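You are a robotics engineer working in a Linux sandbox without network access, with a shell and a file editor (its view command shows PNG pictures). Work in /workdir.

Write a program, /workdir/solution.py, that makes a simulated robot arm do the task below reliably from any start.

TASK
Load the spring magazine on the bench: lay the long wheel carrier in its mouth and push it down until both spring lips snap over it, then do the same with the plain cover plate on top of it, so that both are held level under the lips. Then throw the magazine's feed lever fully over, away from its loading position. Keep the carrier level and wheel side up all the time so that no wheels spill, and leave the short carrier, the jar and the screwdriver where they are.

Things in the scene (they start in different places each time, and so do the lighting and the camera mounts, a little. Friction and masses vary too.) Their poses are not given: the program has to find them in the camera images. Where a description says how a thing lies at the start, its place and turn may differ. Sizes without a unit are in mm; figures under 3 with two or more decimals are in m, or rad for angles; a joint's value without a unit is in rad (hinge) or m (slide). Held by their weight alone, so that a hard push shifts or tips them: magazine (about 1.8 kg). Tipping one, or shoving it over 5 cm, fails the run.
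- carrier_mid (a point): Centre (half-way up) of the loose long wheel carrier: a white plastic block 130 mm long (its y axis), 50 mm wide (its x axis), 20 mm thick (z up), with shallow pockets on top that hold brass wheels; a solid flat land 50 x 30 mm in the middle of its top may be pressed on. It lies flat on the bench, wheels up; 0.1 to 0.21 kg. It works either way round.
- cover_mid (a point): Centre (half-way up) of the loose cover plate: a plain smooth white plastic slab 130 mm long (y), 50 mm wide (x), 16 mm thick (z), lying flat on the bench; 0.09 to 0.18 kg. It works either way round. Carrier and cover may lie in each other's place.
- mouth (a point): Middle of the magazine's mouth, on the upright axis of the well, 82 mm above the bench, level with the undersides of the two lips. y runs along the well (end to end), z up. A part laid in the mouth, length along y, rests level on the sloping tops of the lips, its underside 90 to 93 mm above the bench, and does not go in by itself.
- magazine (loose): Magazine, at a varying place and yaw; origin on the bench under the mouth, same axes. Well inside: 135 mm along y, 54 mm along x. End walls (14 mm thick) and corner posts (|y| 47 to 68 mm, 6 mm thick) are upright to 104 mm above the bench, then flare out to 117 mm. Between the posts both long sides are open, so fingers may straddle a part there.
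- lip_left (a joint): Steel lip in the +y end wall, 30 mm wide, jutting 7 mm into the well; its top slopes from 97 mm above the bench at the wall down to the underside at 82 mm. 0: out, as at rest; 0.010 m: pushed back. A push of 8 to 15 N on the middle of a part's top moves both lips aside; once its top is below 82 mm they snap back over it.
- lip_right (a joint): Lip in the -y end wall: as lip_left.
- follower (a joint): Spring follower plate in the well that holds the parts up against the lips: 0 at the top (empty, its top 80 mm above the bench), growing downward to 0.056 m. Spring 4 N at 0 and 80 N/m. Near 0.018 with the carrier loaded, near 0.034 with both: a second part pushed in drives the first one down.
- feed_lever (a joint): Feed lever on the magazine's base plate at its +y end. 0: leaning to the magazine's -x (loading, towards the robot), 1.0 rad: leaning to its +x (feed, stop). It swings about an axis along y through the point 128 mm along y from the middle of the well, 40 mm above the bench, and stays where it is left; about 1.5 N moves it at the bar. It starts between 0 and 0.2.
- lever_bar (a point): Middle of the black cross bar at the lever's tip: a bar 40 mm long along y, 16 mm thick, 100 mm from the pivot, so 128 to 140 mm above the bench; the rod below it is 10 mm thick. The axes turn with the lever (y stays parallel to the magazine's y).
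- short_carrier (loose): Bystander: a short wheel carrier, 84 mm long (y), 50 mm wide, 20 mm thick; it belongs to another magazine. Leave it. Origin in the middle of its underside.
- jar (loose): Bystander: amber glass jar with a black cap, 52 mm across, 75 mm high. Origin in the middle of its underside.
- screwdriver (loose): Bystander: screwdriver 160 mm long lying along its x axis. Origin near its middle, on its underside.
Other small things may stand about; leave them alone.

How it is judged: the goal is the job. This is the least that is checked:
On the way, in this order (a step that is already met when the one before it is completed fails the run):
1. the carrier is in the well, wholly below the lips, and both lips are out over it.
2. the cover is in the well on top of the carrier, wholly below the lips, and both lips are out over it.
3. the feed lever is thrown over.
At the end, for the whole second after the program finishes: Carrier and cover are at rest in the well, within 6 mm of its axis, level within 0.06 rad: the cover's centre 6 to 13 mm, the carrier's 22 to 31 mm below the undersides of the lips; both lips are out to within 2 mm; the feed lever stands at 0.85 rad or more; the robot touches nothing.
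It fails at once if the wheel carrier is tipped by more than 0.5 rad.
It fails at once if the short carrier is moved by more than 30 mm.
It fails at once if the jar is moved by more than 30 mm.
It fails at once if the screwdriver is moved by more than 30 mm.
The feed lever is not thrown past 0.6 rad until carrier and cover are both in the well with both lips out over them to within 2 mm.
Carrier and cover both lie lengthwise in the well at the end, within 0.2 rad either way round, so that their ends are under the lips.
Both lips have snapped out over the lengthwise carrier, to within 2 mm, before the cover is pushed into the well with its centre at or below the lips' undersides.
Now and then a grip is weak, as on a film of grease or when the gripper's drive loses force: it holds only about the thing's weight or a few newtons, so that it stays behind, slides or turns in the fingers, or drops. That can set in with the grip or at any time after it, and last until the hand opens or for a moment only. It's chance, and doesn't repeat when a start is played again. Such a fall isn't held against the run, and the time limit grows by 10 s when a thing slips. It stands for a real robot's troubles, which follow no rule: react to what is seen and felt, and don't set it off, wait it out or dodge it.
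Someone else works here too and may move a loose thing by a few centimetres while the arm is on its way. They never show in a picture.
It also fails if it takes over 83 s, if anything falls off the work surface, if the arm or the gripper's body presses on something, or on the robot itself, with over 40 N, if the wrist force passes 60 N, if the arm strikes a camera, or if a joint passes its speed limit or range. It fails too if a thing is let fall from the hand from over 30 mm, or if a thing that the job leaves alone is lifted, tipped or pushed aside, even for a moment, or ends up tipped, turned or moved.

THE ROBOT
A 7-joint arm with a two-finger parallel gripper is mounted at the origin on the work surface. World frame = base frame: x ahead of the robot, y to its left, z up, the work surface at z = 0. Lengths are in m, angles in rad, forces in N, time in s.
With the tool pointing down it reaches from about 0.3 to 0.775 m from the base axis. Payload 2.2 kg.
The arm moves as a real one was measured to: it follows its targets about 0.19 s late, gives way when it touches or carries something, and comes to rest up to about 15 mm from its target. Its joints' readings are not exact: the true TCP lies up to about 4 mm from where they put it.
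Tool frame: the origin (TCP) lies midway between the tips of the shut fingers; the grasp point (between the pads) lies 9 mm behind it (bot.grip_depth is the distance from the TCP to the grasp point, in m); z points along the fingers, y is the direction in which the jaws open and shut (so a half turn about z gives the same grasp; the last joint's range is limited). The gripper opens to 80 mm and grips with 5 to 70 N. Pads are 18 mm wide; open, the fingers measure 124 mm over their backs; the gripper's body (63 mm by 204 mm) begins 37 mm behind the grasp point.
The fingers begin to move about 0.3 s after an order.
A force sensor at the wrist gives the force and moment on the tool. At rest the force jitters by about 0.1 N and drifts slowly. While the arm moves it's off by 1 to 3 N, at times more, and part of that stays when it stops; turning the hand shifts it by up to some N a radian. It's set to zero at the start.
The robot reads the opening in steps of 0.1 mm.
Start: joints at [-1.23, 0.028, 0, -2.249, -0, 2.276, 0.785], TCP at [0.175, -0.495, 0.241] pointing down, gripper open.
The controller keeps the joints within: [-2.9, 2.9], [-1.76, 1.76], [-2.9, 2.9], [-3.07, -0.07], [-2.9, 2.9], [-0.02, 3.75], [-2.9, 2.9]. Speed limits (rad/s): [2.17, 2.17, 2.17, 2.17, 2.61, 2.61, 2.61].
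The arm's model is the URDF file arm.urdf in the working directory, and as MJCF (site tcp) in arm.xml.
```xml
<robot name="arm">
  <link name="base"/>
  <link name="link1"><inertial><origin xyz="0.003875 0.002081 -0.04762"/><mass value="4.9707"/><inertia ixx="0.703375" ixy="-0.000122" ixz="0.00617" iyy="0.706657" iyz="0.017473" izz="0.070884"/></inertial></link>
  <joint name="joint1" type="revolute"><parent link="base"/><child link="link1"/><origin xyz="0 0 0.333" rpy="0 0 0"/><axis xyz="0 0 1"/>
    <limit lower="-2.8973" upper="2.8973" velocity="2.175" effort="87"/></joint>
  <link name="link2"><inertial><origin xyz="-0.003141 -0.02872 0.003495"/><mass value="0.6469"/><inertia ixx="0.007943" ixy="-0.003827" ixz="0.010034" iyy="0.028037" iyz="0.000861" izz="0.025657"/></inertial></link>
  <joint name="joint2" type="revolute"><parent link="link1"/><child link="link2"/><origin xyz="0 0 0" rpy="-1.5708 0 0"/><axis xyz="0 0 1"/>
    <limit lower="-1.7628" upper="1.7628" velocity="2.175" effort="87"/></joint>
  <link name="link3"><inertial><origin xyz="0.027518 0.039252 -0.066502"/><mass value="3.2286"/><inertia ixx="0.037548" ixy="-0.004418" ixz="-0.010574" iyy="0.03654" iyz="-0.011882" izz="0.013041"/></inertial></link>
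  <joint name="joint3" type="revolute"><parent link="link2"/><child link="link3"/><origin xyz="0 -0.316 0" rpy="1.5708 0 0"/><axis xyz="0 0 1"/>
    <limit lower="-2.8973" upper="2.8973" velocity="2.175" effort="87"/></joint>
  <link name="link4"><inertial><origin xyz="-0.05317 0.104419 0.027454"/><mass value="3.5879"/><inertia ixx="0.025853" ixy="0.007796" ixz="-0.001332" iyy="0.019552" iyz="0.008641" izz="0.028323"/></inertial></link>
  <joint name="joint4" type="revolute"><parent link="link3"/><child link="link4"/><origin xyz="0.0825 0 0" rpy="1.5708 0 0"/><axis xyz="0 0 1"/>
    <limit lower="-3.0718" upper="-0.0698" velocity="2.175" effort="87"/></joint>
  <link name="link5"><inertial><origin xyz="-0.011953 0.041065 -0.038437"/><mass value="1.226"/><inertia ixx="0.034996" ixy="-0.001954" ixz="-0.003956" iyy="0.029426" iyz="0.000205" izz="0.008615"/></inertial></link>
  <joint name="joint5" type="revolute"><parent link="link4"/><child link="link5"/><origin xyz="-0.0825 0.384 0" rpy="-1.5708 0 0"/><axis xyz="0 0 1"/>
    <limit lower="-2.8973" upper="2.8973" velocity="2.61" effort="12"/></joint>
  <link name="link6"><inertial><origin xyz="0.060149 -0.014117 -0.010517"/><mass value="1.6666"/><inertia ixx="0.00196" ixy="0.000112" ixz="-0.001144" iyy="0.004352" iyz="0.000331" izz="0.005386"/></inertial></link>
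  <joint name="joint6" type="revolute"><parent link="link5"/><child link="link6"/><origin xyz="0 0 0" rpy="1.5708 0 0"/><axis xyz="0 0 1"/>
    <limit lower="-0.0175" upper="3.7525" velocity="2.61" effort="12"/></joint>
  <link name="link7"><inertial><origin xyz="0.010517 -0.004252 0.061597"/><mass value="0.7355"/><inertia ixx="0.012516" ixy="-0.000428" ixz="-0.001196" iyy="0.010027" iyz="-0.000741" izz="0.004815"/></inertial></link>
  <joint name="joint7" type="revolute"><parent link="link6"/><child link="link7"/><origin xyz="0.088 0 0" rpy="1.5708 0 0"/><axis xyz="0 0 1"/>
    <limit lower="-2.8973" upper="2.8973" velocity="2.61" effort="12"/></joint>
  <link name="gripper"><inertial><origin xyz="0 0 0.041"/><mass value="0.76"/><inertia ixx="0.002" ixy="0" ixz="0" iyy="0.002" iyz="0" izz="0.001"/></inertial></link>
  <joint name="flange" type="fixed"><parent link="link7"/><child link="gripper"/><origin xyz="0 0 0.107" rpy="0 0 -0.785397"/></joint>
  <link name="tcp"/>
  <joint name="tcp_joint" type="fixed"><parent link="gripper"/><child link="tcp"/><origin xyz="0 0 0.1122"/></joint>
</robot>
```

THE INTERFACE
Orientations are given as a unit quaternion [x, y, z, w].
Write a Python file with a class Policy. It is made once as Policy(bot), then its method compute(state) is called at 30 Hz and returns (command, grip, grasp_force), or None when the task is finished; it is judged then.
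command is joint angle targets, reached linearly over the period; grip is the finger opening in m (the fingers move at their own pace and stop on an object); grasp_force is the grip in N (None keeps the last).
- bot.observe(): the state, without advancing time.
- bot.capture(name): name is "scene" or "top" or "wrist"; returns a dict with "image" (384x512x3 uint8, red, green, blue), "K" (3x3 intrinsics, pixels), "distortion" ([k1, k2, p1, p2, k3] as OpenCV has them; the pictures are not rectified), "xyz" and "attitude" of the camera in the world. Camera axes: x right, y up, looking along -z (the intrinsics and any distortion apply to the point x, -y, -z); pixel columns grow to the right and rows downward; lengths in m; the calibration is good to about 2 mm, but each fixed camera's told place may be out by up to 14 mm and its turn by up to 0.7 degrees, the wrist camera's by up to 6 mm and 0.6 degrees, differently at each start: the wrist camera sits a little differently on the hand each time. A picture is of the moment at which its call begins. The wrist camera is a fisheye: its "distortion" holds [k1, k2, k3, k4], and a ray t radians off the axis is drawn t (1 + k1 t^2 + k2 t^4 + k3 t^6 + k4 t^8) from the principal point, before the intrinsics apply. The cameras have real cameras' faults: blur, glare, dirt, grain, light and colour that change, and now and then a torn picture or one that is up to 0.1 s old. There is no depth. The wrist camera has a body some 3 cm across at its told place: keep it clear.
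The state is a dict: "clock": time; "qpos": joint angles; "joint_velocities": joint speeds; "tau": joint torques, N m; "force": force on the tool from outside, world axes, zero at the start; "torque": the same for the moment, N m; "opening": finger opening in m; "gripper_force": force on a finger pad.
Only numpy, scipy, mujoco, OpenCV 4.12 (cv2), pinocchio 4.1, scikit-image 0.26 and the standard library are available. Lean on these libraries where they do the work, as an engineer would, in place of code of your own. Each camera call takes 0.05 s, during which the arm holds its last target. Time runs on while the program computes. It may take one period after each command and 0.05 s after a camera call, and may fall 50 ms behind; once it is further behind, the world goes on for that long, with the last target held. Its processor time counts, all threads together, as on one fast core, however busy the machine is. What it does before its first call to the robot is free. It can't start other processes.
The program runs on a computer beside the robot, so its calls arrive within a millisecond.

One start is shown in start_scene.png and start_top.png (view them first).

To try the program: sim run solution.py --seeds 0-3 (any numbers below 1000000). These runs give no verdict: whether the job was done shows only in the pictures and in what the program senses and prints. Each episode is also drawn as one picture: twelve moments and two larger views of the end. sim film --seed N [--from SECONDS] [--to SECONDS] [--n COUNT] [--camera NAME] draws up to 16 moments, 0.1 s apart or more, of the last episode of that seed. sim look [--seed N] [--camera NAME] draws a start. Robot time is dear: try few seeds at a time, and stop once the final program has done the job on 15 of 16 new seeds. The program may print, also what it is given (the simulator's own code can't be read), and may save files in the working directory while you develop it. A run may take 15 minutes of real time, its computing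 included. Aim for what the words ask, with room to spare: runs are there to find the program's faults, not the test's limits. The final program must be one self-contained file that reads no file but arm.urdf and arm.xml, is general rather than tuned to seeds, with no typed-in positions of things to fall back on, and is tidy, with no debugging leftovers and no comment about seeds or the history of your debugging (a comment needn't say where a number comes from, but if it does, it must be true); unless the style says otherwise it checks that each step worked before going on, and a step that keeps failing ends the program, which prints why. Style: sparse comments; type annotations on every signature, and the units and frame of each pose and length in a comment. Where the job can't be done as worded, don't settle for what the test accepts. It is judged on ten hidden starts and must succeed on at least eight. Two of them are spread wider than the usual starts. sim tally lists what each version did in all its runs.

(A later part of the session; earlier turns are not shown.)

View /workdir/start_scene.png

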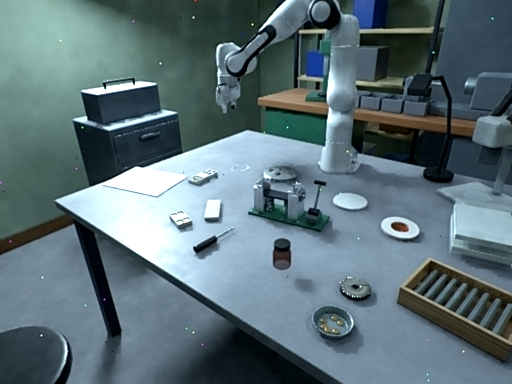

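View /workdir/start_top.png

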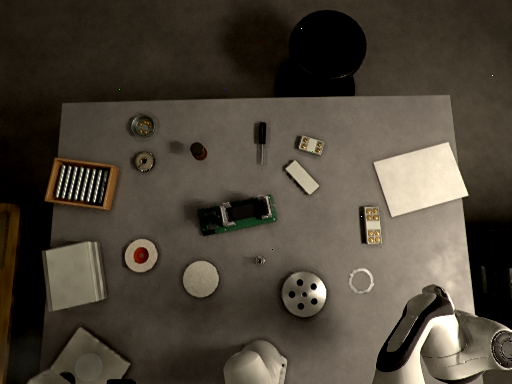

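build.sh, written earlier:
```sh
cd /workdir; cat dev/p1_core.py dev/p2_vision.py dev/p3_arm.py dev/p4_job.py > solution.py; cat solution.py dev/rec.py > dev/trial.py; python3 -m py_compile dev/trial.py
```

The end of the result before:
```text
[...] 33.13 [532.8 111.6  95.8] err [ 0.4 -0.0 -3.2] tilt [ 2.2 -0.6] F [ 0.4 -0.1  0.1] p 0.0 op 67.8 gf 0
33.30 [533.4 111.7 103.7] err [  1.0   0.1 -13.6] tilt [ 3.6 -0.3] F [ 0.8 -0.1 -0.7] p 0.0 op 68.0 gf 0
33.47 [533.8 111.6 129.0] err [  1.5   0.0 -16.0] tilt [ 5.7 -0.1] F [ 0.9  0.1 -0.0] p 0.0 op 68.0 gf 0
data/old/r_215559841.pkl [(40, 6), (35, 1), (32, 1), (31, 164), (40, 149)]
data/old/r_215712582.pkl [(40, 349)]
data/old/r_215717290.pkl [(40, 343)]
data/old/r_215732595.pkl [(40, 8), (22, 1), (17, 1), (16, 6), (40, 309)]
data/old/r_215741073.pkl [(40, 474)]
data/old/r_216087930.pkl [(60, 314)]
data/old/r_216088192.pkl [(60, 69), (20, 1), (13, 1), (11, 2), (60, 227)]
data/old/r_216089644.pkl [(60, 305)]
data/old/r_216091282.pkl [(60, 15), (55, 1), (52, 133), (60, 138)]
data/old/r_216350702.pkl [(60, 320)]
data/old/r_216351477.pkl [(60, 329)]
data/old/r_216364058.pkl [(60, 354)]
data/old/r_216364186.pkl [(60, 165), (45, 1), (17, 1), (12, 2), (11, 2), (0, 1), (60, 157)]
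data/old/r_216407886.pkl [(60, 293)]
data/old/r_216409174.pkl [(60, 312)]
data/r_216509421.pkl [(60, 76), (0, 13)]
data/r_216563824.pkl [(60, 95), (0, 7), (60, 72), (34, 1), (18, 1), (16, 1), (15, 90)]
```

```bash
cd /workdir && bash dev/build.sh; wc solution.py; cat dev/p1_core.py dev/p2_vision.py
```

```bash
cd /workdir && cat dev/p3_arm.py; cat dev/build.sh dev/rec.py dev/inject.py dev/drop_a.py; sim tally
```

```bash
cd /workdir && cat dev/p4_job.py
```

```text
  938  5854 48153 solution.py
"""Load the wheel carrier and the cover into the spring magazine, then throw its feed lever.

Lengths are in m, angles in rad, forces in N and times in s, unless a comment says mm.
A pose is a 4x4 matrix. Frames:
  world     the robot's base, z up, the bench at z = 0
  tool      at the TCP, z along the fingers, y along the jaws' travel, x towards the wrist camera
  part      at the middle of the part's top face, y along its length, z up
  magazine  on the bench under the mouth, y along the well towards the lever, z up
A stance is the tool's [x, y, z, yaw, pitch] in the world; at pitch 0 the tool points down.
"""
from collections import deque
from typing import Any, Generator, NamedTuple, Sequence

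import cv2
import mujoco
import numpy as np
from scipy.optimize import least_squares
from scipy.spatial.transform import Rotation

cv2.setNumThreads(1)

Array = np.ndarray
Steps = Generator[None, None, Any]  # an action that yields once per control period
DT = 1 / 30
MM = 1e-3


class Failure(Exception):
    """The job cannot go on."""


class Setback(Exception):
    """An attempt went wrong and may be repeated."""


class Obstructed(Setback):
    """The fingers met something before they reached a part."""


# ---------------------------------------------------------------- geometry

def make_pose(xyz: Sequence[float], rotvec: Sequence[float] = (0, 0, 0)) -> Array:
    pose = np.eye(4)
    pose[:3, :3] = cv2.Rodrigues(np.array(rotvec, float))[0]
    pose[:3, 3] = xyz
    return pose


def transform(pose: Array, points: Array | Sequence[float]) -> Array:
    return np.asarray(points) @ pose[:3, :3].T + pose[:3, 3]


def yaw_of(pose: Array) -> float:
    return float(np.arctan2(-pose[0, 1], pose[1, 1]))


def tilt_of(pose: Array) -> float:
    return float(np.arccos(min(1.0, abs(pose[2, 2]))))


def stance_pose(stance: Array) -> Array:
    rotation = Rotation.from_euler("ZYX", [stance[3], stance[4], np.pi])
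    return make_pose(stance[:3], rotation.as_rotvec())


def hidden(eye: Array, points: Array, boxes: Array) -> Array:
    """Which lines of sight cross a box; eye, points and [low, high] corners share one frame."""
    ray = points - eye + 1e-12
    blocked = np.zeros(len(points), bool)
    for low, high in boxes:
        a, b = (low - eye) / ray, (high - eye) / ray
        blocked |= np.minimum(a, b).max(1).clip(0) < np.maximum(a, b).min(1).clip(max=1)
    return blocked


# ---------------------------------------------------------------- models

LIGHT, GREEN, BRASS, CLEAR = range(4)  # channels of a View


class Edge(NamedTuple):
    """A straight edge along x or y of its model's frame, in mm."""
    axis: int  # the axis that it runs along
    span: tuple[float, float]
    across: float  # its other level coordinate
    z: float
    sign: int  # +1 if the channel rises with that coordinate
    channel: int


class Shape:
    """Edges sampled as points (m, model frame), with boxes (given in mm) that may hide them."""

    def __init__(self, edges: list[Edge], boxes: Sequence = (), step_mm: float = 3.0) -> None:
        self.edges, self.boxes = edges, np.reshape(boxes, (-1, 2, 3)) * MM
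        rows = []
        for index, edge in enumerate(edges):
            along, normal = np.eye(3)[edge.axis], np.eye(3)[1 - edge.axis]
            for s in np.linspace(*edge.span, int(np.ptp(edge.span) / step_mm) + 2):
                point = (along * s + normal * edge.across + [0, 0, edge.z]) * MM
                rows.append((point, along, normal * edge.sign, edge.channel, index))
        self.points, self.along, self.rising, self.channel, self.index = map(np.array, zip(*rows))


class Part(NamedTuple):
    name: str
    thickness: float
    sketch: Shape  # edges that tell it from afar
    face: Shape  # edges that place it closely
    least_support: float  # for a fit of its face to count


def rectangle(x: float, y: tuple[float, float], z: float, inside: int, channel: int) -> list[Edge]:
    """Edges, in mm, of a rectangle 2x wide; `inside` is +1 if the channel is higher within it."""
    return ([Edge(1, (y[0] + 3, y[1] - 3), x * s, z, -s * inside, channel) for s in (-1, 1)]
            + [Edge(0, (3 - x, x - 3), end, z, s * inside, channel) for end, s in zip(y, (1, -1))])


OUTLINE = rectangle(25, (-65, 65), 0, 1, LIGHT)
POCKETS = rectangle(21, (-61, -15), 0, -1, LIGHT) + rectangle(21, (15, 61), 0, -1, LIGHT)
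WHEEL_BLOCKS = rectangle(19.5, (-58, -18), -2, 1, BRASS) + rectangle(19.5, (18, 58), -2, 1, BRASS)
WHEELS = [(x, y) for x in (-11.5, 11.5) for y in (-50.5, -27, 27, 50.5)]  # centres in the part frame, mm
RIMS = [Edge(axis, (centre[axis] - 1.5, centre[axis] + 1.5), centre[1 - axis] + 8 * s, -3, -s, BRASS)
        for centre in WHEELS for axis in (0, 1) for s in (-1, 1)]
CARRIER = Part("carrier", 0.020, Shape(OUTLINE + WHEEL_BLOCKS), Shape(OUTLINE + POCKETS + RIMS), 0.5)
COVER = Part("cover", 0.016, Shape(OUTLINE), Shape(rectangle(24.4, (-64.4, 64.4), 0, 1, LIGHT), step_mm=2), 0.62)
NEIGHBOUR = Shape(rectangle(25, (-42, 42), 0, 1, LIGHT))  # the short carrier, or most of a long part
PART_WIDTH = 0.050
LATCHED_FACE = Shape([Edge(1, (-52, 52), 24.8 * s, 0, -s, LIGHT) for s in (-1, 1)], step_mm=2)
LIP_UNDERSIDE = 0.082  # heights in the magazine frame
RESTING_UNDERSIDE = 0.0915
MAGAZINE = Shape(rectangle(47.2, (-99, 168), 12, 1, GREEN),  # its green base plate
                 boxes=[[(-38, 45, 12), (38, 84, 117)], [(-38, -84, 12), (38, -45, 117)],
                        [(-26, -66, 50), (26, 66, 113)], [(-24, -92, 70), (24, 92, 100)]])
FOLLOWER = Shape([Edge(1, (-40, 40), 24 * s, 80, s, GREEN) for s in (-1, 1)], step_mm=2)
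UPRIGHT = np.array([[0, 1, 0, 0], [1, 0, 0, 0], [0, 0, -1, 0], [0, 0, 0, 1.0]])  # in the tool frame: z up, y to the camera
PADS = Shape([edge for s in (-1, 1) for edge in (  # the wide open hand's black pads, in the UPRIGHT frame
    Edge(0, (44.5 * s - 2.5, 44.5 * s + 2.5), 7.1, 1.2, 1, LIGHT),
    Edge(0, (44.5 * s - 2.5, 44.5 * s + 2.5), -7.2, 18.2, -1, LIGHT),
    Edge(1, (-7, -3), 39.2 * s, 3.2, -s, LIGHT),
    Edge(1, (-6, 6), 47.3 * s, 18.2, s, LIGHT))], step_mm=0.7)


def bar_position(angle: float) -> Array:
    """Middle of the lever's bar in the magazine frame."""
    return np.array([0.1 * np.sin(angle - 0.5), 0.128, 0.04 + 0.1 * np.cos(angle - 0.5)])


def hand_boxes(opening: float, holding: bool) -> Array:
    """What the hand hides from the wrist camera, as boxes in the tool frame."""
    w = opening / 2 / MM
    boxes = [[(-40, -110, -110), (18, 110, -44)]]
    for s in (-1, 1):
        for inner, outer, top, tip in ((w - 1, w + 15, -22, 1), (w + 5, w + 28, -45, -18)):
            low, high = sorted((s * inner, s * outer))
            boxes.append([(-11, low, top), (11, high, tip)])
    if holding:
        boxes.append([(-72, -27, -18), (72, 27, 8)])
    return np.array(boxes) * MM


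# ---------------------------------------------------------------- vision

class Fit(NamedTuple):
    pose: Array
    support: float  # share of the visible edge points that the picture confirms
    seen: Array  # confirmed points, per edge


class View:
    """A picture split into channels, with its camera's pose in the world (OpenCV's axes)."""

    def __init__(self, shot: dict, camera: Array, tool: Array | None = None,
                 boxes: Array | None = None) -> None:
        self.camera, self.tool = camera, tool
        self.K, self.distortion = np.array(shot["K"]), np.array(shot["distortion"])
        self.lens = cv2.fisheye if len(self.distortion) == 4 else cv2
        rgb = cv2.GaussianBlur(shot["image"].astype(np.float32), (0, 0), 0.7)
        red, green, blue = cv2.split(np.log(rgb + 0.3 * float(np.median(rgb[::8, ::8])) + 2))
        clear = np.ones_like(red)
        if boxes is not None:
            rows, columns = np.mgrid[1.5:red.shape[0]:4, 1.5:red.shape[1]:4]
            pixels = np.c_[columns.ravel(), rows.ravel()][:, None]
            rays = np.c_[self.lens.undistortPoints(pixels, self.K, self.distortion)[:, 0], np.ones(rows.size)]
            mount = np.linalg.inv(tool) @ camera
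            free = ~hidden(mount[:3, 3], transform(mount, rays), boxes).reshape(rows.shape)
            clear = cv2.resize(free.astype(np.float32), red.shape[::-1])
        self.channels = cv2.merge([(red + 2 * green + blue) / 4, 2 * green - red - blue, red - blue, clear])

    def project(self, points: Array) -> Array:
        """Pixels of world points."""
        local = transform(np.linalg.inv(self.camera), points)[:, None]
        return self.lens.projectPoints(local, np.zeros(3), np.zeros(3), self.K, self.distortion)[0][:, 0]

    def sample(self, pixels: Array) -> Array:
        return cv2.remap(self.channels, pixels.astype(np.float32), None, cv2.INTER_CUBIC)

    def plan(self, frame: Array, half: tuple[int, int], step: float) -> Array:
        """The channels on a frame's xy plane: columns along x, rows along y, `step` m apart."""
        eye = np.linalg.inv(frame) @ self.camera
        flip = np.diag([1.0, 1.0, -1.0])
        x, y, height = eye[:3, 3] / step
        matrix = np.array([[height, 0, half[0] + x], [0, height, half[1] + y], [0, 0, 1]])
        maps = self.lens.initUndistortRectifyMap(self.K, self.distortion, flip @ eye[:3, :3], matrix,
                                                 (2 * half[0] + 1, 2 * half[1] + 1), cv2.CV_32FC1)
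        return cv2.remap(self.channels, *maps, cv2.INTER_LINEAR)

    def search(self, shape: Shape, around: Array, reach: float, turns: Array, step: float,
               count: int = 1) -> list[Array]:
        """The level poses, within `reach` of a pose and turned from it, that match best."""
        k = round(reach / step)
        n = k + int(np.linalg.norm(shape.points[:, :2], axis=1).max() / step) + 4
        plans = {z: self.plan(around @ make_pose((0, 0, z * MM)), (n, n), step)
                 for z in {edge.z for edge in shape.edges}}
        scores = np.zeros((len(turns), 2 * k + 1, 2 * k + 1), np.float32)
        for score, turn in zip(scores, turns):
            warp = cv2.getRotationMatrix2D((n, n), np.degrees(turn), 1.0)
            turned = {z: cv2.split(cv2.warpAffine(plan, warp, plan.shape[:2])) for z, plan in plans.items()}
            for edge in shape.edges:
                channels = turned[edge.z]
                rise = cv2.Sobel(channels[edge.channel], -1, edge.axis, 1 - edge.axis, scale=edge.sign / 4)
                rise = rise / (np.abs(rise) + 0.1) * (cv2.erode(channels[CLEAR], None) > 0.9)
                length = np.ptp(edge.span) * MM
                size, middle = [1, 1], [edge.across] * 2
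                size[edge.axis], middle[edge.axis] = round(length / step) | 1, np.mean(edge.span)
                centre = tuple(float(n + m * MM / step) for m in middle)
                score += length ** 0.5 * cv2.getRectSubPix(cv2.blur(rise, size), score.shape, centre)
        poses = []
        grid = np.stack(np.meshgrid(*[np.arange(-k, k + 1) * step] * 2), -1)
        turnings = [make_pose((0, 0, 0), (0, 0, turn)) for turn in turns]
        for _ in range(count):
            t, row, column = np.unravel_index(scores.argmax(), scores.shape)
            poses.append(around @ turnings[t] @ make_pose((*grid[row, column], 0)))
            spot = turnings[t][:2, :2] @ grid[row, column]
            for score, turning in zip(scores, turnings):
                pixel = np.rint(turning[:2, :2].T @ spot / step + k).astype(int)
                cv2.circle(score, pixel.tolist(), round(0.02 / step), -1.0, -1)
        return poses

    def refine(self, shape: Shape, guess: Array, freedom: Sequence[float],
               ranges: Sequence[float] = (4, 2.5, 1.5)) -> Fit:
        """Pull a pose onto the edges found within `ranges` pixels.

        `freedom` is the expected error of the guess, in its own frame: xyz, then rotation vector.
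        """
        freedom = np.array(freedom)
        free = freedom > 0

        def pose_at(x: Array) -> Array:
            change = np.zeros(6)
            change[free] = x * freedom[free]
            return guess @ make_pose(change[:3], change[3:])

        def misfit(x: Array) -> Array:
            pixels = self.project(transform(pose_at(x), shape.points[found]))
            return np.r_[((pixels - target[found]) * normal[found]).sum(1), 0.7 * x]

        x = np.zeros(free.sum())
        for reach in ranges:
            pose = pose_at(x)
            pixels, ahead, aside = (self.project(transform(pose, shape.points + MM * d))
                                    for d in (0, shape.along, shape.rising))
            normal = (ahead - pixels)[:, ::-1] * [-1, 1]
            normal /= np.linalg.norm(normal, axis=1, keepdims=True)
            normal *= np.sign((normal * (aside - pixels)).sum(1, keepdims=True))
            offsets = np.arange(-reach - 1, reach + 1.1, 0.25)
            samples = self.sample(pixels[:, None] + offsets[:, None] * normal[:, None])
            profile = samples[np.arange(len(pixels)), :, shape.channel]
            rise = profile[:, 8:] - profile[:, :-8]
            best = (rise * (1 - 0.3 * (offsets[4:-4] / reach) ** 2)).argmax(1)
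            target = pixels + offsets[4 + best, None] * normal
            eye = transform(np.linalg.inv(pose), self.camera[:3, 3])
            visible = (samples[..., CLEAR].min(1) > 0.9) & ~hidden(eye, shape.points, shape.boxes)
            found = visible & (rise.max(1) > 0.05) & (best > 0) & (best < rise.shape[1] - 1)
            if found.sum() < 12:
                return Fit(guess, 0.0, np.zeros(len(shape.edges)))
            solution = least_squares(misfit, x, loss="soft_l1", f_scale=0.3, max_nfev=8)
            x = solution.x
        confirmed = shape.index[found][np.abs(solution.fun[:found.sum()]) < 0.8]
        return Fit(pose_at(x), len(confirmed) / visible.sum(), np.bincount(confirmed, minlength=len(shape.edges)))

    def likeness(self, part: Part, pose: Array) -> float:
        """How well a top face looks like the part's; over 1 means that it does."""
        face = self.plan(pose, (22, 62), MM)  # 1 mm a pixel
        if part is CARRIER:
            land = np.median(face[52:73, :, BRASS])
            wheels = [cv2.getRectSubPix(face[..., BRASS].copy(), (15, 15), (22 + x, 62 + y)).mean() - land
                      for x, y in WHEELS]
            return float(np.sort(wheels)[1] / 0.06)
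        inner = face[3:-3, 3:-3]
        detail = np.abs(inner - cv2.GaussianBlur(inner, (0, 0), 5))
        return float(0.07 / (detail[..., LIGHT] + detail[..., BRASS]).mean())


def camera_pose(shot: dict) -> Array:
    """The told pose of a picture's camera in the world, with OpenCV's axes."""
    return make_pose(shot["xyz"], Rotation.from_quat(shot["attitude"]).as_rotvec()) @ np.diag([1, -1, -1, 1])
```

```text
# ---------------------------------------------------------------- arm

class Arm:
    """Follows a stance, making up for the soft joint servo's lag, friction and sag."""

    # Servo model: joint-space plus tool-space gains, and joint friction in N m.
    JOINT_STIFFNESS = np.diag([40.0, 30, 50, 25, 35, 25, 10])
    JOINT_DAMPING = np.diag([4.0, 6, 5, 5, 3, 2, 1])
    TOOL_STIFFNESS = np.diag([400.0] * 3 + [15] * 3)
    TOOL_DAMPING = np.diag([37.0] * 3 + [2] * 3)
    FRICTION = np.array([0.9, 1.0, 0.5, 0.6, 0.2, 0.75, 0.27])
    TOP_SPEED = 0.7 * np.array([2.17] * 4 + [2.61] * 3)
    DELAY = 4  # periods from a reference to the matching joint reading

    def __init__(self, state: dict) -> None:
        self.model = mujoco.MjModel.from_xml_path("arm.xml")
        self.model.opt.gravity[:] = 0
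        self.data = mujoco.MjData(self.model)
        self.state = state
        pose = self.tool
        self.stance = np.r_[pose[:3, 3], np.arctan2(pose[1, 0], pose[0, 0]), 0.0]
        self.history = deque([self.inverse(self.stance, np.array(state["qpos"]))] * self.DELAY, self.DELAY)
        self.trim = np.zeros(7)  # integral torque, N m
        self.press = 0.0  # extra downward force; while it acts, the height is left to the load
        self.grip, self.grip_force = 0.08, 60.0

    def forward(self, q: Array) -> tuple[Array, Array]:
        """Tool pose and Jacobian in the world."""
        self.data.qpos[:] = q
        mujoco.mj_kinematics(self.model, self.data)
        mujoco.mj_comPos(self.model, self.data)
        pose, jacobian = np.eye(4), np.zeros((6, 7))
        pose[:3, :3], pose[:3, 3] = self.data.site_xmat[0].reshape(3, 3), self.data.site_xpos[0]
        mujoco.mj_jacSite(self.model, self.data, jacobian[:3], jacobian[3:], 0)
        return pose, jacobian

    def inverse(self, stance: Array, near: Array) -> Array:
        """Joint angles for a stance, close to `near`, with joint 3 kept at zero."""
        goal, q = stance_pose(stance), near.copy()
        q[2] = 0.0
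        free = [0, 1, 3, 4, 5, 6]
        for _ in range(40):
            pose, jacobian = self.forward(q)
            turn = Rotation.from_matrix(goal[:3, :3] @ pose[:3, :3].T).as_rotvec()
            error = np.r_[goal[:3, 3] - pose[:3, 3], turn]
            if np.abs(error).max() < 1e-7:
                return q
            q[free] += np.linalg.solve(jacobian[:, free], error).clip(-0.4, 0.4)
        raise Failure(f"the place {np.round(stance[:3], 3)} is out of reach")

    @property
    def tool(self) -> Array:
        """Measured tool pose in the world."""
        return self.forward(self.state["qpos"])[0]

    @property
    def force(self) -> Array:
        """Outside force on the tool, world axes."""
        return np.asarray(self.state["force"])

    def command(self) -> Array:
        q = self.inverse(self.stance, self.history[-1])
        speed = (q - self.history[-1]) / DT
        acceleration = (q - 2 * self.history[-1] + self.history[-2]) / DT ** 2
        error = self.history[0] - self.state["qpos"]
        self.history.append(q)
        jacobian = self.forward(q)[1]
        stiffness = self.JOINT_STIFFNESS + jacobian.T @ self.TOOL_STIFFNESS @ jacobian
        damping = self.JOINT_DAMPING + jacobian.T @ self.TOOL_DAMPING @ jacobian
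        if self.press:
            error -= np.linalg.pinv(jacobian)[:, 2] * (jacobian[2] @ error)
        correction = stiffness @ error.clip(-0.02, 0.02)
        calm = 1 / (1 + (np.abs(speed).max() / 0.3) ** 2)
        self.trim = (self.trim + 4 * DT * calm * correction).clip(-5, 5)
        inertial = np.zeros(7)
        self.data.qvel[:], self.data.qacc[:] = speed, acceleration.clip(-6, 6)
        mujoco.mj_comVel(self.model, self.data)
        mujoco.mj_rne(self.model, self.data, 1, inertial)
        torque = (inertial + damping @ speed + self.FRICTION * np.tanh(speed / 0.01)
                  + 0.7 * correction + self.trim - self.press * jacobian[2])
        limits = self.model.jnt_range
        return (q + np.linalg.solve(stiffness, torque)).clip(limits[:, 0] + 0.03, limits[:, 1] - 0.03)

    def halt(self) -> None:
        """Drop the rest of a move and stay where the tool is."""
        self.stance = np.r_[self.tool[:3, 3], self.stance[3:]]
        self.history.extend([self.inverse(self.stance, self.history[-1])] * self.DELAY)

    def wait(self, seconds: float) -> Steps:
        for _ in range(round(seconds / DT)):
            yield

    def move(self, goal: Array, speed: float = 0.35) -> Steps:
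        """Minimum-jerk straight move to a stance, at no more than a mean speed in m/s."""
        def blend(u: float) -> Array:
            return start + (goal - start) * u ** 3 * (10 - 15 * u + 6 * u * u)

        start, path = self.stance, [self.history[-1]]
        for u in np.linspace(0, 1, 11)[1:]:
            path.append(self.inverse(blend(u), path[-1]))
        low, high = self.model.jnt_range.T
        if np.any(path < low + 0.05) or np.any(path > high - 0.05):
            raise Failure(f"the way to {np.round(goal[:3], 3)} passes a joint limit")
        sweep = (10 * np.abs(np.diff(path, axis=0)) / self.TOP_SPEED).max()
        distance = np.linalg.norm(goal[:3] - start[:3])
        duration = max(0.3, distance / speed, 2.8 * distance ** 0.5, sweep, sweep ** 0.5)
        for u in np.linspace(0, 1, int(duration / DT) + 2)[1:]:
            self.stance = blend(u)
            yield

    def settle(self, tolerance: float = 0.0012, timeout: float = 1.2) -> Steps:
        yield from self.wait(0.2)
        for _ in range(round(timeout / DT)):
            error = np.linalg.inv(stance_pose(self.stance)) @ self.tool
            if (np.linalg.norm(error[:3, 3]) < tolerance and abs(yaw_of(error)) * 0.2 < tolerance
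                    and np.abs(self.state["joint_velocities"]).max() < 0.02):
                return
            yield


cd /workdir; cat dev/p1_core.py dev/p2_vision.py dev/p3_arm.py dev/p4_job.py > solution.py; cat solution.py dev/rec.py > dev/trial.py; python3 -m py_compile dev/trial.py


import pickle as _pk, time as _time, traceback as _tb
np.set_printoptions(precision=1,suppress=True,linewidth=200)
_REC=dict(log=[],shots=[],fits=[],msgs=[])
_refine=View.refine
def _r(self,shape,guess,*a,**k):
    f=_refine(self,shape,guess,*a,**k)
    name=[n for n,s in dict(nb=NEIGHBOUR,fol=FOLLOWER,mag=MAGAZINE,pads=PADS,latched=LATCHED_FACE,carrier=CARRIER.face,cover=COVER.face).items() if s is shape]
    import sys
    _REC['fits'].append(dict(shot=len(_REC['shots'])-1,name=name[0] if name else '?',guess=guess.copy(),pose=f.pose.copy(),support=f.support,seen=f.seen,camera=self.camera,by=sys._getframe(1).f_code.co_name))
    return f
View.refine=_r
_Base=Policy
class Policy(_Base):
    def shoot(self,name):
        s=_Base.shoot(self,name); _REC['shots'].append(dict(s,name=name,q=np.array(self.arm.state['qpos']),opening=self.arm.state['opening'],t=self.arm.state['clock'],mount=self.mount.copy(),magazine=None if self.magazine is None else self.magazine.copy())); return s
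    def report(self,m): _REC['msgs'].append((self.arm.state['clock'],m)); _Base.report(self,m)
    def lever_angle(self,v):
        a=_Base.lever_angle(self,v); self.report(f'lever {a}'); return a
    def compute(self,st):
        try: r=_Base.compute(self,st)
        except Exception: _tb.print_exc(); print(_tb.format_exc()); r=None
        g=self.steps; names=[]
        while g is not None and hasattr(g,'gi_code'): names.append(g.gi_code.co_name); g=g.gi_yieldfrom
        _REC['log'].append(dict(st,stance=self.arm.stance.copy(),tool=self.arm.tool,press=self.arm.press,grip=self.arm.grip,trim=self.arm.trim.copy(),where='/'.join(names[1:])))
        if r is None:
            f='data/r_%d.pkl'%int(_time.time()*1000%1e9); _pk.dump(_REC,open(f,'wb')); print('saved',f)
        return r

_Rec=Policy
class Policy(_Rec):
    todo=PLAN; until=-1; n=0
    def compute(self,st):
        r=_Rec.compute(self,st)
        if r is None: return r
        w=_REC['log'][-1]['where']
        if w=='load/lay/carry' and st['gripper_force']>20 and st['clock']>self.until+3:
            k=sum('under the lips' in m for _,m in _REC['msgs'])
            d=np.linalg.norm(self.arm.tool[:2,3]-self.magazine[:2,3])
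            if self.todo[k] is not None and d<self.todo[k]:
                self.todo=list(self.todo); self.todo[k]=None; self.until=st['clock']+0.25; self.report('INJECT at %.3f'%d)
        return (r[0],0.058,r[2]) if st['clock']<self.until else r
"""Load the wheel carrier and the cover into the spring magazine, then throw its feed lever.

Lengths are in m, angles in rad, forces in N and times in s, unless a comment says mm.
A pose is a 4x4 matrix. Frames:
  world     the robot's base, z up, the bench at z = 0
  tool      at the TCP, z along the fingers, y along the jaws' travel, x towards the wrist camera
  part      at the middle of the part's top face, y along its length, z up
  magazine  on the bench under the mouth, y along the well towards the lever, z up
A stance is the tool's [x, y, z, yaw, pitch] in the world; at pitch 0 the tool points down.
"""
from collections import deque
from typing import Any, Generator, NamedTuple, Sequence

import cv2
import mujoco
import numpy as np
from scipy.optimize import least_squares
from scipy.spatial.transform import Rotation

cv2.setNumThreads(1)

Array = np.ndarray
Steps = Generator[None, None, Any]  # an action that yields once per control period
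DT = 1 / 30
MM = 1e-3


class Failure(Exception):
    """The job cannot go on."""


class Setback(Exception):
    """An attempt went wrong and may be repeated."""


class Obstructed(Setback):
    """The fingers met something before they reached a part."""


# ---------------------------------------------------------------- geometry

def make_pose(xyz: Sequence[float], rotvec: Sequence[float] = (0, 0, 0)) -> Array:
    pose = np.eye(4)
    pose[:3, :3] = cv2.Rodrigues(np.array(rotvec, float))[0]
    pose[:3, 3] = xyz
    return pose


def transform(pose: Array, points: Array | Sequence[float]) -> Array:
    return np.asarray(points) @ pose[:3, :3].T + pose[:3, 3]


def yaw_of(pose: Array) -> float:
    return float(np.arctan2(-pose[0, 1], pose[1, 1]))


def tilt_of(pose: Array) -> float:
    return float(np.arccos(min(1.0, abs(pose[2, 2]))))


def stance_pose(stance: Array) -> Array:
    rotation = Rotation.from_euler("ZYX", [stance[3], stance[4], np.pi])
    return make_pose(stance[:3], rotation.as_rotvec())


def hidden(eye: Array, points: Array, boxes: Array) -> Array:
    """Which lines of sight cross a box; eye, points and [low, high] corners share one frame."""
    ray = points - eye + 1e-12
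    blocked = np.zeros(len(points), bool)
    for low, high in boxes:
        a, b = (low - eye) / ray, (high - eye) / ray
        blocked |= np.minimum(a, b).max(1).clip(0) < np.maximum(a, b).min(1).clip(max=1)
    return blocked


# ---------------------------------------------------------------- models

LIGHT, GREEN, BRASS, CLEAR = range(4)  # channels of a View


class Edge(NamedTuple):
    """A straight edge along x or y of its model's frame, in mm."""
    axis: int  # the axis that it runs along
    span: tuple[float, float]
    across: float  # its other level coordinate
    z: float
    sign: int  # +1 if the channel rises with that coordinate
    channel: int


class Shape:
    """Edges sampled as points (m, model frame), with boxes (given in mm) that may hide them."""

    def __init__(self, edges: list[Edge], boxes: Sequence = (), step_mm: float = 3.0) -> None:
        self.edges, self.boxes = edges, np.reshape(boxes, (-1, 2, 3)) * MM
        rows = []
        for index, edge in enumerate(edges):
            along, normal = np.eye(3)[edge.axis], np.eye(3)[1 - edge.axis]
            for s in np.linspace(*edge.span, int(np.ptp(edge.span) / step_mm) + 2):
                point = (along * s + normal * edge.across + [0, 0, edge.z]) * MM
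                rows.append((point, along, normal * edge.sign, edge.channel, index))
        self.points, self.along, self.rising, self.channel, self.index = map(np.array, zip(*rows))


class Part(NamedTuple):
    name: str
    thickness: float
    sketch: Shape  # edges that tell it from afar
    face: Shape  # edges that place it closely
    least_support: float  # for a fit of its face to count


def rectangle(x: float, y: tuple[float, float], z: float, inside: int, channel: int) -> list[Edge]:
    """Edges, in mm, of a rectangle 2x wide; `inside` is +1 if the channel is higher within it."""
    return ([Edge(1, (y[0] + 3, y[1] - 3), x * s, z, -s * inside, channel) for s in (-1, 1)]
            + [Edge(0, (3 - x, x - 3), end, z, s * inside, channel) for end, s in zip(y, (1, -1))])


OUTLINE = rectangle(25, (-65, 65), 0, 1, LIGHT)
POCKETS = rectangle(21, (-61, -15), 0, -1, LIGHT) + rectangle(21, (15, 61), 0, -1, LIGHT)
WHEEL_BLOCKS = rectangle(19.5, (-58, -18), -2, 1, BRASS) + rectangle(19.5, (18, 58), -2, 1, BRASS)
WHEELS = [(x, y) for x in (-11.5, 11.5) for y in (-50.5, -27, 27, 50.5)]  # centres in the part frame, mm
RIMS = [Edge(axis, (centre[axis] - 1.5, centre[axis] + 1.5), centre[1 - axis] + 8 * s, -3, -s, BRASS)
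        for centre in WHEELS for axis in (0, 1) for s in (-1, 1)]
CARRIER = Part("carrier", 0.020, Shape(OUTLINE + WHEEL_BLOCKS), Shape(OUTLINE + POCKETS + RIMS), 0.5)
COVER = Part("cover", 0.016, Shape(OUTLINE), Shape(rectangle(24.4, (-64.4, 64.4), 0, 1, LIGHT), step_mm=2), 0.62)
NEIGHBOUR = Shape(rectangle(25, (-42, 42), 0, 1, LIGHT))  # the short carrier, or most of a long part
PART_WIDTH = 0.050
LATCHED_FACE = Shape([Edge(1, (-52, 52), 24.8 * s, 0, -s, LIGHT) for s in (-1, 1)], step_mm=2)
LIP_UNDERSIDE = 0.082  # heights in the magazine frame
RESTING_UNDERSIDE = 0.0915
MAGAZINE = Shape(rectangle(47.2, (-99, 168), 12, 1, GREEN),  # its green base plate
                 boxes=[[(-38, 45, 12), (38, 84, 117)], [(-38, -84, 12), (38, -45, 117)],
                        [(-26, -66, 50), (26, 66, 113)], [(-24, -92, 70), (24, 92, 100)]])
FOLLOWER = Shape([Edge(1, (-40, 40), 24 * s, 80, s, GREEN) for s in (-1, 1)], step_mm=2)
UPRIGHT = np.array([[0, 1, 0, 0], [1, 0, 0, 0], [0, 0, -1, 0], [0, 0, 0, 1.0]])  # in the tool frame: z up, y to the camera
PADS = Shape([edge for s in (-1, 1) for edge in (  # the wide open hand's black pads, in the UPRIGHT frame
    Edge(0, (44.5 * s - 2.5, 44.5 * s + 2.5), 7.1, 1.2, 1, LIGHT),
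    Edge(0, (44.5 * s - 2.5, 44.5 * s + 2.5), -7.2, 18.2, -1, LIGHT),
    Edge(1, (-7, -3), 39.2 * s, 3.2, -s, LIGHT),
    Edge(1, (-6, 6), 47.3 * s, 18.2, s, LIGHT))], step_mm=0.7)


def bar_position(angle: float) -> Array:
    """Middle of the lever's bar in the magazine frame."""
    return np.array([0.1 * np.sin(angle - 0.5), 0.128, 0.04 + 0.1 * np.cos(angle - 0.5)])


def hand_boxes(opening: float, holding: bool) -> Array:
    """What the hand hides from the wrist camera, as boxes in the tool frame."""
    w = opening / 2 / MM
    boxes = [[(-40, -110, -110), (18, 110, -44)]]
    for s in (-1, 1):
        for inner, outer, top, tip in ((w - 1, w + 15, -22, 1), (w + 5, w + 28, -45, -18)):
< truncated lines 319-884 >
... -> Steps:
        """Move unless the force changes by more than `limit`; returns whether the goal was reached."""
        arm = self.arm
        bias = arm.force
        for action in (arm.move(goal, speed), arm.settle(0.002, 0.5)):
            for _ in action:
                if np.linalg.norm(arm.force - bias) > limit:
                    arm.halt()
                    return False
                yield
        return True

    def clearance(self, stance: Array) -> float:
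        """Level gap between the magazine and the hand's body, wrist and camera, low over the bench."""
        outline = [(x, y, 0) for x in np.linspace(-0.04, 0.04, 9) for y in np.linspace(-0.1, 0.1, 21)]
        outline += [(x, y, 0) for x in np.linspace(-0.06, 0.02, 9) for y in (0.11, 0.13, 0.15)]
        points = transform(self.magazine, outline)
        return min(gap_to(stance, points, (0, 0), (0.032, 0.102)), gap_to(stance, points, (0, 0), (0, 0)) - 0.05,
                   gap_to(stance, points, self.mount[:2, 3], (0, 0)) - 0.022)

    def plan_grasp(self, part: Part, pose: Array, aim: float, neighbours: Array) -> Array:
        """The stance nearest to `aim` along the part's y that is clear of the magazine and of world points."""
        bearing = np.arctan2(pose[1, 3], pose[0, 3])
        options = []
        for shift in np.arange(-0.04, 0.041, 0.004):
            point = transform(pose, (0, shift, FINGER_GAP - part.thickness))
            for yaw in yaw_of(pose) + np.pi * np.arange(-1.5, 2):
                if abs(np.pi / 4 + bearing - yaw) > 2.7:  # the last joint's angle
                    continue
                stance = np.r_[point, yaw, 0]
                hand_gap = self.clearance(stance) if is_on_bench(pose) else np.inf
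                finger_gap = gap_to(stance, neighbours, (0, 0), (0.011, STRADDLE / 2 + 0.014))
                cost = (abs(shift - aim) + 2 * max(0.0, 0.015 - hand_gap) + 12 * max(0.0, 0.003 - finger_gap)
                        + 0.001 * abs(yaw - self.arm.stance[3]))
                if hand_gap > 0.005:
                    options.append((cost, stance))
        if not options:
            raise Failure(f"the {part.name} lies too close to the magazine to be gripped")
        return min(options, key=lambda option: option[0])[1]

    def approach(self, part: Part, pose: Array, aim: float) -> Steps:
        """Come down over a part on the bench, looking on the way; returns its world pose and the grasp stance."""
        neighbours = np.empty((0, 3))
        grasp, height = self.plan_grasp(part, pose, aim, neighbours), CRUISE
        for _ in range(6):
            view = yield from self.look_from(at_height(grasp, height))
            pose = self.track_part(view, part, pose)
            if height == CRUISE:
                neighbours = np.vstack([neighbours, self.spot_neighbours(view, pose)])
            previous, grasp = grasp, self.plan_grasp(part, pose, aim, neighbours)
            if np.linalg.norm(grasp[:2] - previous[:2]) + 0.05 * abs(grasp[3] - previous[3]) > 0.015:
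                if height < CRUISE:
                    yield from self.arm.move(at_height(previous, CRUISE))
                height = CRUISE
            elif height == CRUISE:
                height = 0.05
            else:
                return pose, grasp
        raise Setback(f"the {part.name} does not keep still")

    def pick(self, part: Part, pose: Array, aim: float) -> Steps:
        """Grip and lift the part from a pose in the world; returns its pose in the tool frame."""
        arm = self.arm
        arm.grip = STRADDLE
        if is_on_bench(pose):
            pose, grasp = yield from self.approach(part, pose, aim)
        else:
            grasp = self.plan_grasp(part, pose, 0.0, np.empty((0, 3)))
        if np.linalg.norm(arm.tool[:2, 3] - grasp[:2]) > 0.003 or abs(arm.stance[3] - grasp[3]) > 0.03:
            yield from arm.move(at_height(grasp, arm.stance[2]))
        reached = yield from self.descend(grasp, 0.06, 6)
        if not reached and arm.tool[2, 3] > grasp[2] + 0.005:
            raise Obstructed(f"the fingers met something on the way to the {part.name}")
        arm.grip = 0.0
        yield from arm.wait(0.5)
        for _ in range(15):
            if arm.state["gripper_force"] > 0.8 * arm.grip_force:
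                break
            yield
        if abs(arm.state["opening"] - PART_WIDTH) > 0.004:
            raise Setback(f"the fingers missed the {part.name}")
        local = np.linalg.inv(arm.tool @ UPRIGHT) @ pose
        pitch = np.arcsin(local[2, 1] * np.sign(local[1, 1]))
        yield from self.carry(part, arm.move(at_height(grasp, CRUISE), 0.2))
        return UPRIGHT @ make_pose((0, local[1, 3], local[2, 3]), (pitch, 0, 0))

    def carry(self, part: Part, action: Steps) -> Steps:
        """Do an action for as long as the part stays in the fingers and is free to move."""
        arm = self.arm
        bias = arm.force
        for _ in action:
            slipped = arm.state["opening"] < PART_WIDTH - 0.006
            if slipped or np.linalg.norm(arm.force - bias) > 18:
                arm.halt()
                raise Setback(f"the {part.name} {'slipped out of the fingers' if slipped else 'is caught'}")
            yield

    def lay(self, part: Part, held: Array) -> Steps:
        """Lay the part, `held` at a pose in the tool frame, in the mouth; returns its pose in the world."""
        arm = self.arm
        goal = stance_at(self.magazine, (0, 0, CRUISE))
        for _ in range(4):
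            yield from self.carry(part, arm.move(at_height(goal, CRUISE)))
            yield from self.carry(part, arm.settle(0.003))
            shot = self.shoot("wrist")
            held = self.spot_in_hand(self.view_of(shot), part, held)
            if not self.track_magazine(self.view_of(shot, holding=True), slack=0.004):
                goal = stance_at(self.magazine, (0, -0.07, CRUISE))
                continue
            tool = self.magazine @ make_pose((0, 0, RESTING_UNDERSIDE + part.thickness)) @ np.linalg.inv(held)
            pitch = np.clip(-np.arcsin(tool[2, 0]), -0.2, 0.2)
            goal = np.r_[tool[:3, 3], np.arctan2(tool[1, 0], tool[0, 0]) % (2 * np.pi), pitch]
            if np.linalg.norm(goal[:2] - arm.stance[:2]) < 0.012:
                break
        else:
            raise Failure("the magazine cannot be made out")
        yield from self.carry(part, arm.move(at_height(goal, goal[2] + 0.03)))
        yield from self.carry(part, arm.settle(0.0012, 0.7))
        yield from self.carry(part, self.ease_down(goal[2]))
        arm.grip = STRADDLE
        yield from arm.wait(0.55)
        view = yield from self.look_from(stance_at(self.magazine, (0, 0, CRUISE)))
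        self.track_magazine(view)
        pose = self.spot_in_magazine(view, part)
        if pose is None or not is_seated(np.linalg.inv(self.magazine) @ pose):
            raise Setback(f"the {part.name} does not lie properly in the mouth")
        return pose

    def ease_down(self, z: float) -> Steps:
        """Sink until the part rests, near a TCP height in the world; step aside from a flare that catches it."""
        arm = self.arm
        bias, load, catches = arm.force, np.zeros(3), 0
        for _ in range(round(4 / DT)):
            load += 0.6 * (arm.force - bias - load)
            above = arm.tool[2, 3] - z
            if above < -0.004 or (load[2] > 2.5 and (above < 0.007 or catches == 5)):
                break
            if load[2] > 3:
                arm.halt()
                aside = load[:2] / max(1.0, np.linalg.norm(load[:2]))
                yield from arm.move(arm.stance + np.r_[0.002 * aside, 0.004, 0, 0])
                yield from arm.settle(0.0008, 0.6)
                load, catches = np.zeros(3), catches + 1
            arm.stance = at_height(arm.stance, max(z - 0.007, arm.stance[2] - 0.025 * DT))
            yield
        arm.halt()

    def push(self, part: Part, pose: Array) -> Steps:
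        """Press the middle of the part's top with shut fingers until it is well below the lips."""
        arm = self.arm
        start = stance_at(self.magazine, np.linalg.inv(self.magazine)[:3] @ pose[:, 3] + (0, 0, 0.012))
        bottom = self.magazine[2, 3] + PUSH_TO
        arm.grip = 0.0
        yield from arm.move(at_height(start, max(start[2], 0.125)))
        yield from arm.settle()
        for _ in range(30):
            if arm.state["opening"] < 0.003:
                break
            yield
        bias = arm.force
        depth_reached = False
        for _ in range(round(6 / DT)):
            load = arm.force - bias
            depth_reached = arm.tool[2, 3] < bottom + 0.001
            if depth_reached or load[2] > 34 or np.linalg.norm(load[:2]) > 12:
                break
            arm.stance = at_height(start, max(bottom, arm.stance[2] - 0.035 * DT))
            arm.press = min(30.0, arm.press + (12 if arm.stance[2] == bottom else 3) * DT)
            yield
        yield from arm.wait(0.2 if depth_reached else 0)
        for _ in arm.move(at_height(start, 0.1)):
            arm.press = max(0.0, arm.press - 60 * DT)
            yield
        arm.press, arm.grip = 0.0, STRADDLE
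        view = yield from self.inspect_magazine()
        if not depth_reached:
            raise Setback(f"the {part.name} stuck on the way down")
        if not self.is_latched(view, part):
            raise Setback(f"the lips do not hold the {part.name}")

    def throw_lever(self) -> Steps:
        self.arm.grip = LEVER_OPENING
        for attempt in range(5):
            view = yield from self.look_from(stance_at(self.magazine, (0, 0.03, 0.18 + 0.02 * (attempt // 2))))
            angle = self.lever_angle(view) if self.track_magazine(view) else None
            if angle is None:
                continue
            if angle > 0.93:
                return
            if attempt < 4:
                yield from self.sweep_lever(angle, 1.025 + 0.02 * attempt)
        raise Failure("the lever is not seen fully over")

    def sweep_lever(self, start: float, end: float) -> Steps:
        """Straddle the bar and sweep it from one angle to another with the inside of one finger."""
        arm = self.arm
        lead = LEVER_OPENING / 2 - 0.008  # the TCP runs this far ahead of the bar that a pad pushes

        def stance(angle: float, ahead: float) -> Array:
            # The pad slides up the bar while it rises, so that friction helps instead of jamming it.
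            overlap = np.interp(angle, (0, 0.5, 1), (0.016, 0.008, 0.008))
            return stance_at(self.magazine, bar_position(angle) + (ahead, 0, -overlap))

        yield from arm.move(at_height(stance(start, 0), CRUISE))
        yield from arm.settle(0.004)
        if (yield from self.descend(stance(start, 0), 0.08, 5)):
            bias, forward = arm.force, self.magazine[:3, 0]
            yield from arm.move(stance(start, lead - 0.002))
            resistance = 0.0
            for u in np.r_[np.linspace(0, 1, 70), np.ones(10)]:
                angle = start + (end - start) * u * u * (3 - 2 * u)
                resistance += 0.4 * ((bias - arm.force) @ forward - resistance)
                if resistance > (2.3 if angle > 0.995 else 5.5):
                    break
                arm.stance = stance(angle, lead - 0.002 * (1 - u))
                yield
            arm.halt()
            yield from arm.move(arm.stance - np.r_[forward * 0.007, 0, 0])
        yield from arm.move(at_height(arm.stance, CRUISE + 0.005))


import pickle as _pk, time as _time, traceback as _tb
np.set_printoptions(precision=1,suppress=True,linewidth=200)
_REC=dict(log=[],shots=[],fits=[],msgs=[])
_refine=View.refine
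def _r(self,shape,guess,*a,**k):
    f=_refine(self,shape,guess,*a,**k)
    name=[n for n,s in dict(nb=NEIGHBOUR,fol=FOLLOWER,mag=MAGAZINE,pads=PADS,latched=LATCHED_FACE,carrier=CARRIER.face,cover=COVER.face).items() if s is shape]
    import sys
    _REC['fits'].append(dict(shot=len(_REC['shots'])-1,name=name[0] if name else '?',guess=guess.copy(),pose=f.pose.copy(),support=f.support,seen=f.seen,camera=self.camera,by=sys._getframe(1).f_code.co_name))
    return f
View.refine=_r
_Base=Policy
class Policy(_Base):
    def shoot(self,name):
        s=_Base.shoot(self,name); _REC['shots'].append(dict(s,name=name,q=np.array(self.arm.state['qpos']),opening=self.arm.state['opening'],t=self.arm.state['clock'],mount=self.mount.copy(),magazine=None if self.magazine is None else self.magazine.copy())); return s
    def report(self,m): _REC['msgs'].append((self.arm.state['clock'],m)); _Base.report(self,m)
    def lever_angle(self,v):
        a=_Base.lever_angle(self,v); self.report(f'lever {a}'); return a
    def compute(self,st):
        try: r=_Base.compute(self,st)
        except Exception: _tb.print_exc(); print(_tb.format_exc()); r=None
        g=self.steps; names=[]
        while g is not None and hasattr(g,'gi_code'): names.append(g.gi_code.co_name); g=g.gi_yieldfrom
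        _REC['log'].append(dict(st,stance=self.arm.stance.copy(),tool=self.arm.tool,press=self.arm.press,grip=self.arm.grip,trim=self.arm.trim.copy(),where='/'.join(names[1:])))
        if r is None:
            f='data/r_%d.pkl'%int(_time.time()*1000%1e9); _pk.dump(_REC,open(f,'wb')); print('saved',f)
        return r

_Rec=Policy
class Policy(_Rec):
    todo=(0.3,0.02); until=-1; n=0
    def compute(self,st):
        r=_Rec.compute(self,st)
        if r is None: return r
        w=_REC['log'][-1]['where']
        if w=='load/lay/carry' and st['gripper_force']>20 and st['clock']>self.until+3:
            k=sum('under the lips' in m for _,m in _REC['msgs'])
            d=np.linalg.norm(self.arm.tool[:2,3]-self.magazine[:2,3])
            if self.todo[k] is not None and d<self.todo[k]:
                self.todo=list(self.todo); self.todo[k]=None; self.until=st['clock']+0.25; self.report('INJECT at %.3f'%d)
        return (r[0],0.058,r[2]) if st['clock']<self.until else r
version 1, dev/explore.py: 1 runs, on seeds 1; peak wrist force 2 N, highest fall 0 mm, largest shift of a thing to be left alone 0 mm
version 2, dev/trial.py: 1 runs, on seeds 1; peak wrist force 6 N, highest fall 0 mm, largest shift of a thing to be left alone 0 mm
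version 3, dev/trial.py: 4 runs, on seeds 7,11,18,25; peak wrist force 11 N, highest fall 7 mm, largest shift of a thing to be left alone 1 mm
version 4, dev/trial.py: 4 runs, on seeds 11,200-202; peak wrist force 10 N, highest fall 1 mm, largest shift of a thing to be left alone 0 mm
version 5, dev/trial.py: 6 runs, on seeds 203-208; peak wrist force 8 N, highest fall 0 mm, largest shift of a thing to be left alone 0 mm
version 6, dev/drop_a.py: 1 runs, on seeds 204; peak wrist force 3 N, highest fall 31 mm, largest shift of a thing to be left alone 0 mm
version 7, dev/drop_b.py: 1 runs, on seeds 206; peak wrist force 8 N, highest fall 45 mm, largest shift of a thing to be left alone 0 mm
The program as it stands hasn't run.
```

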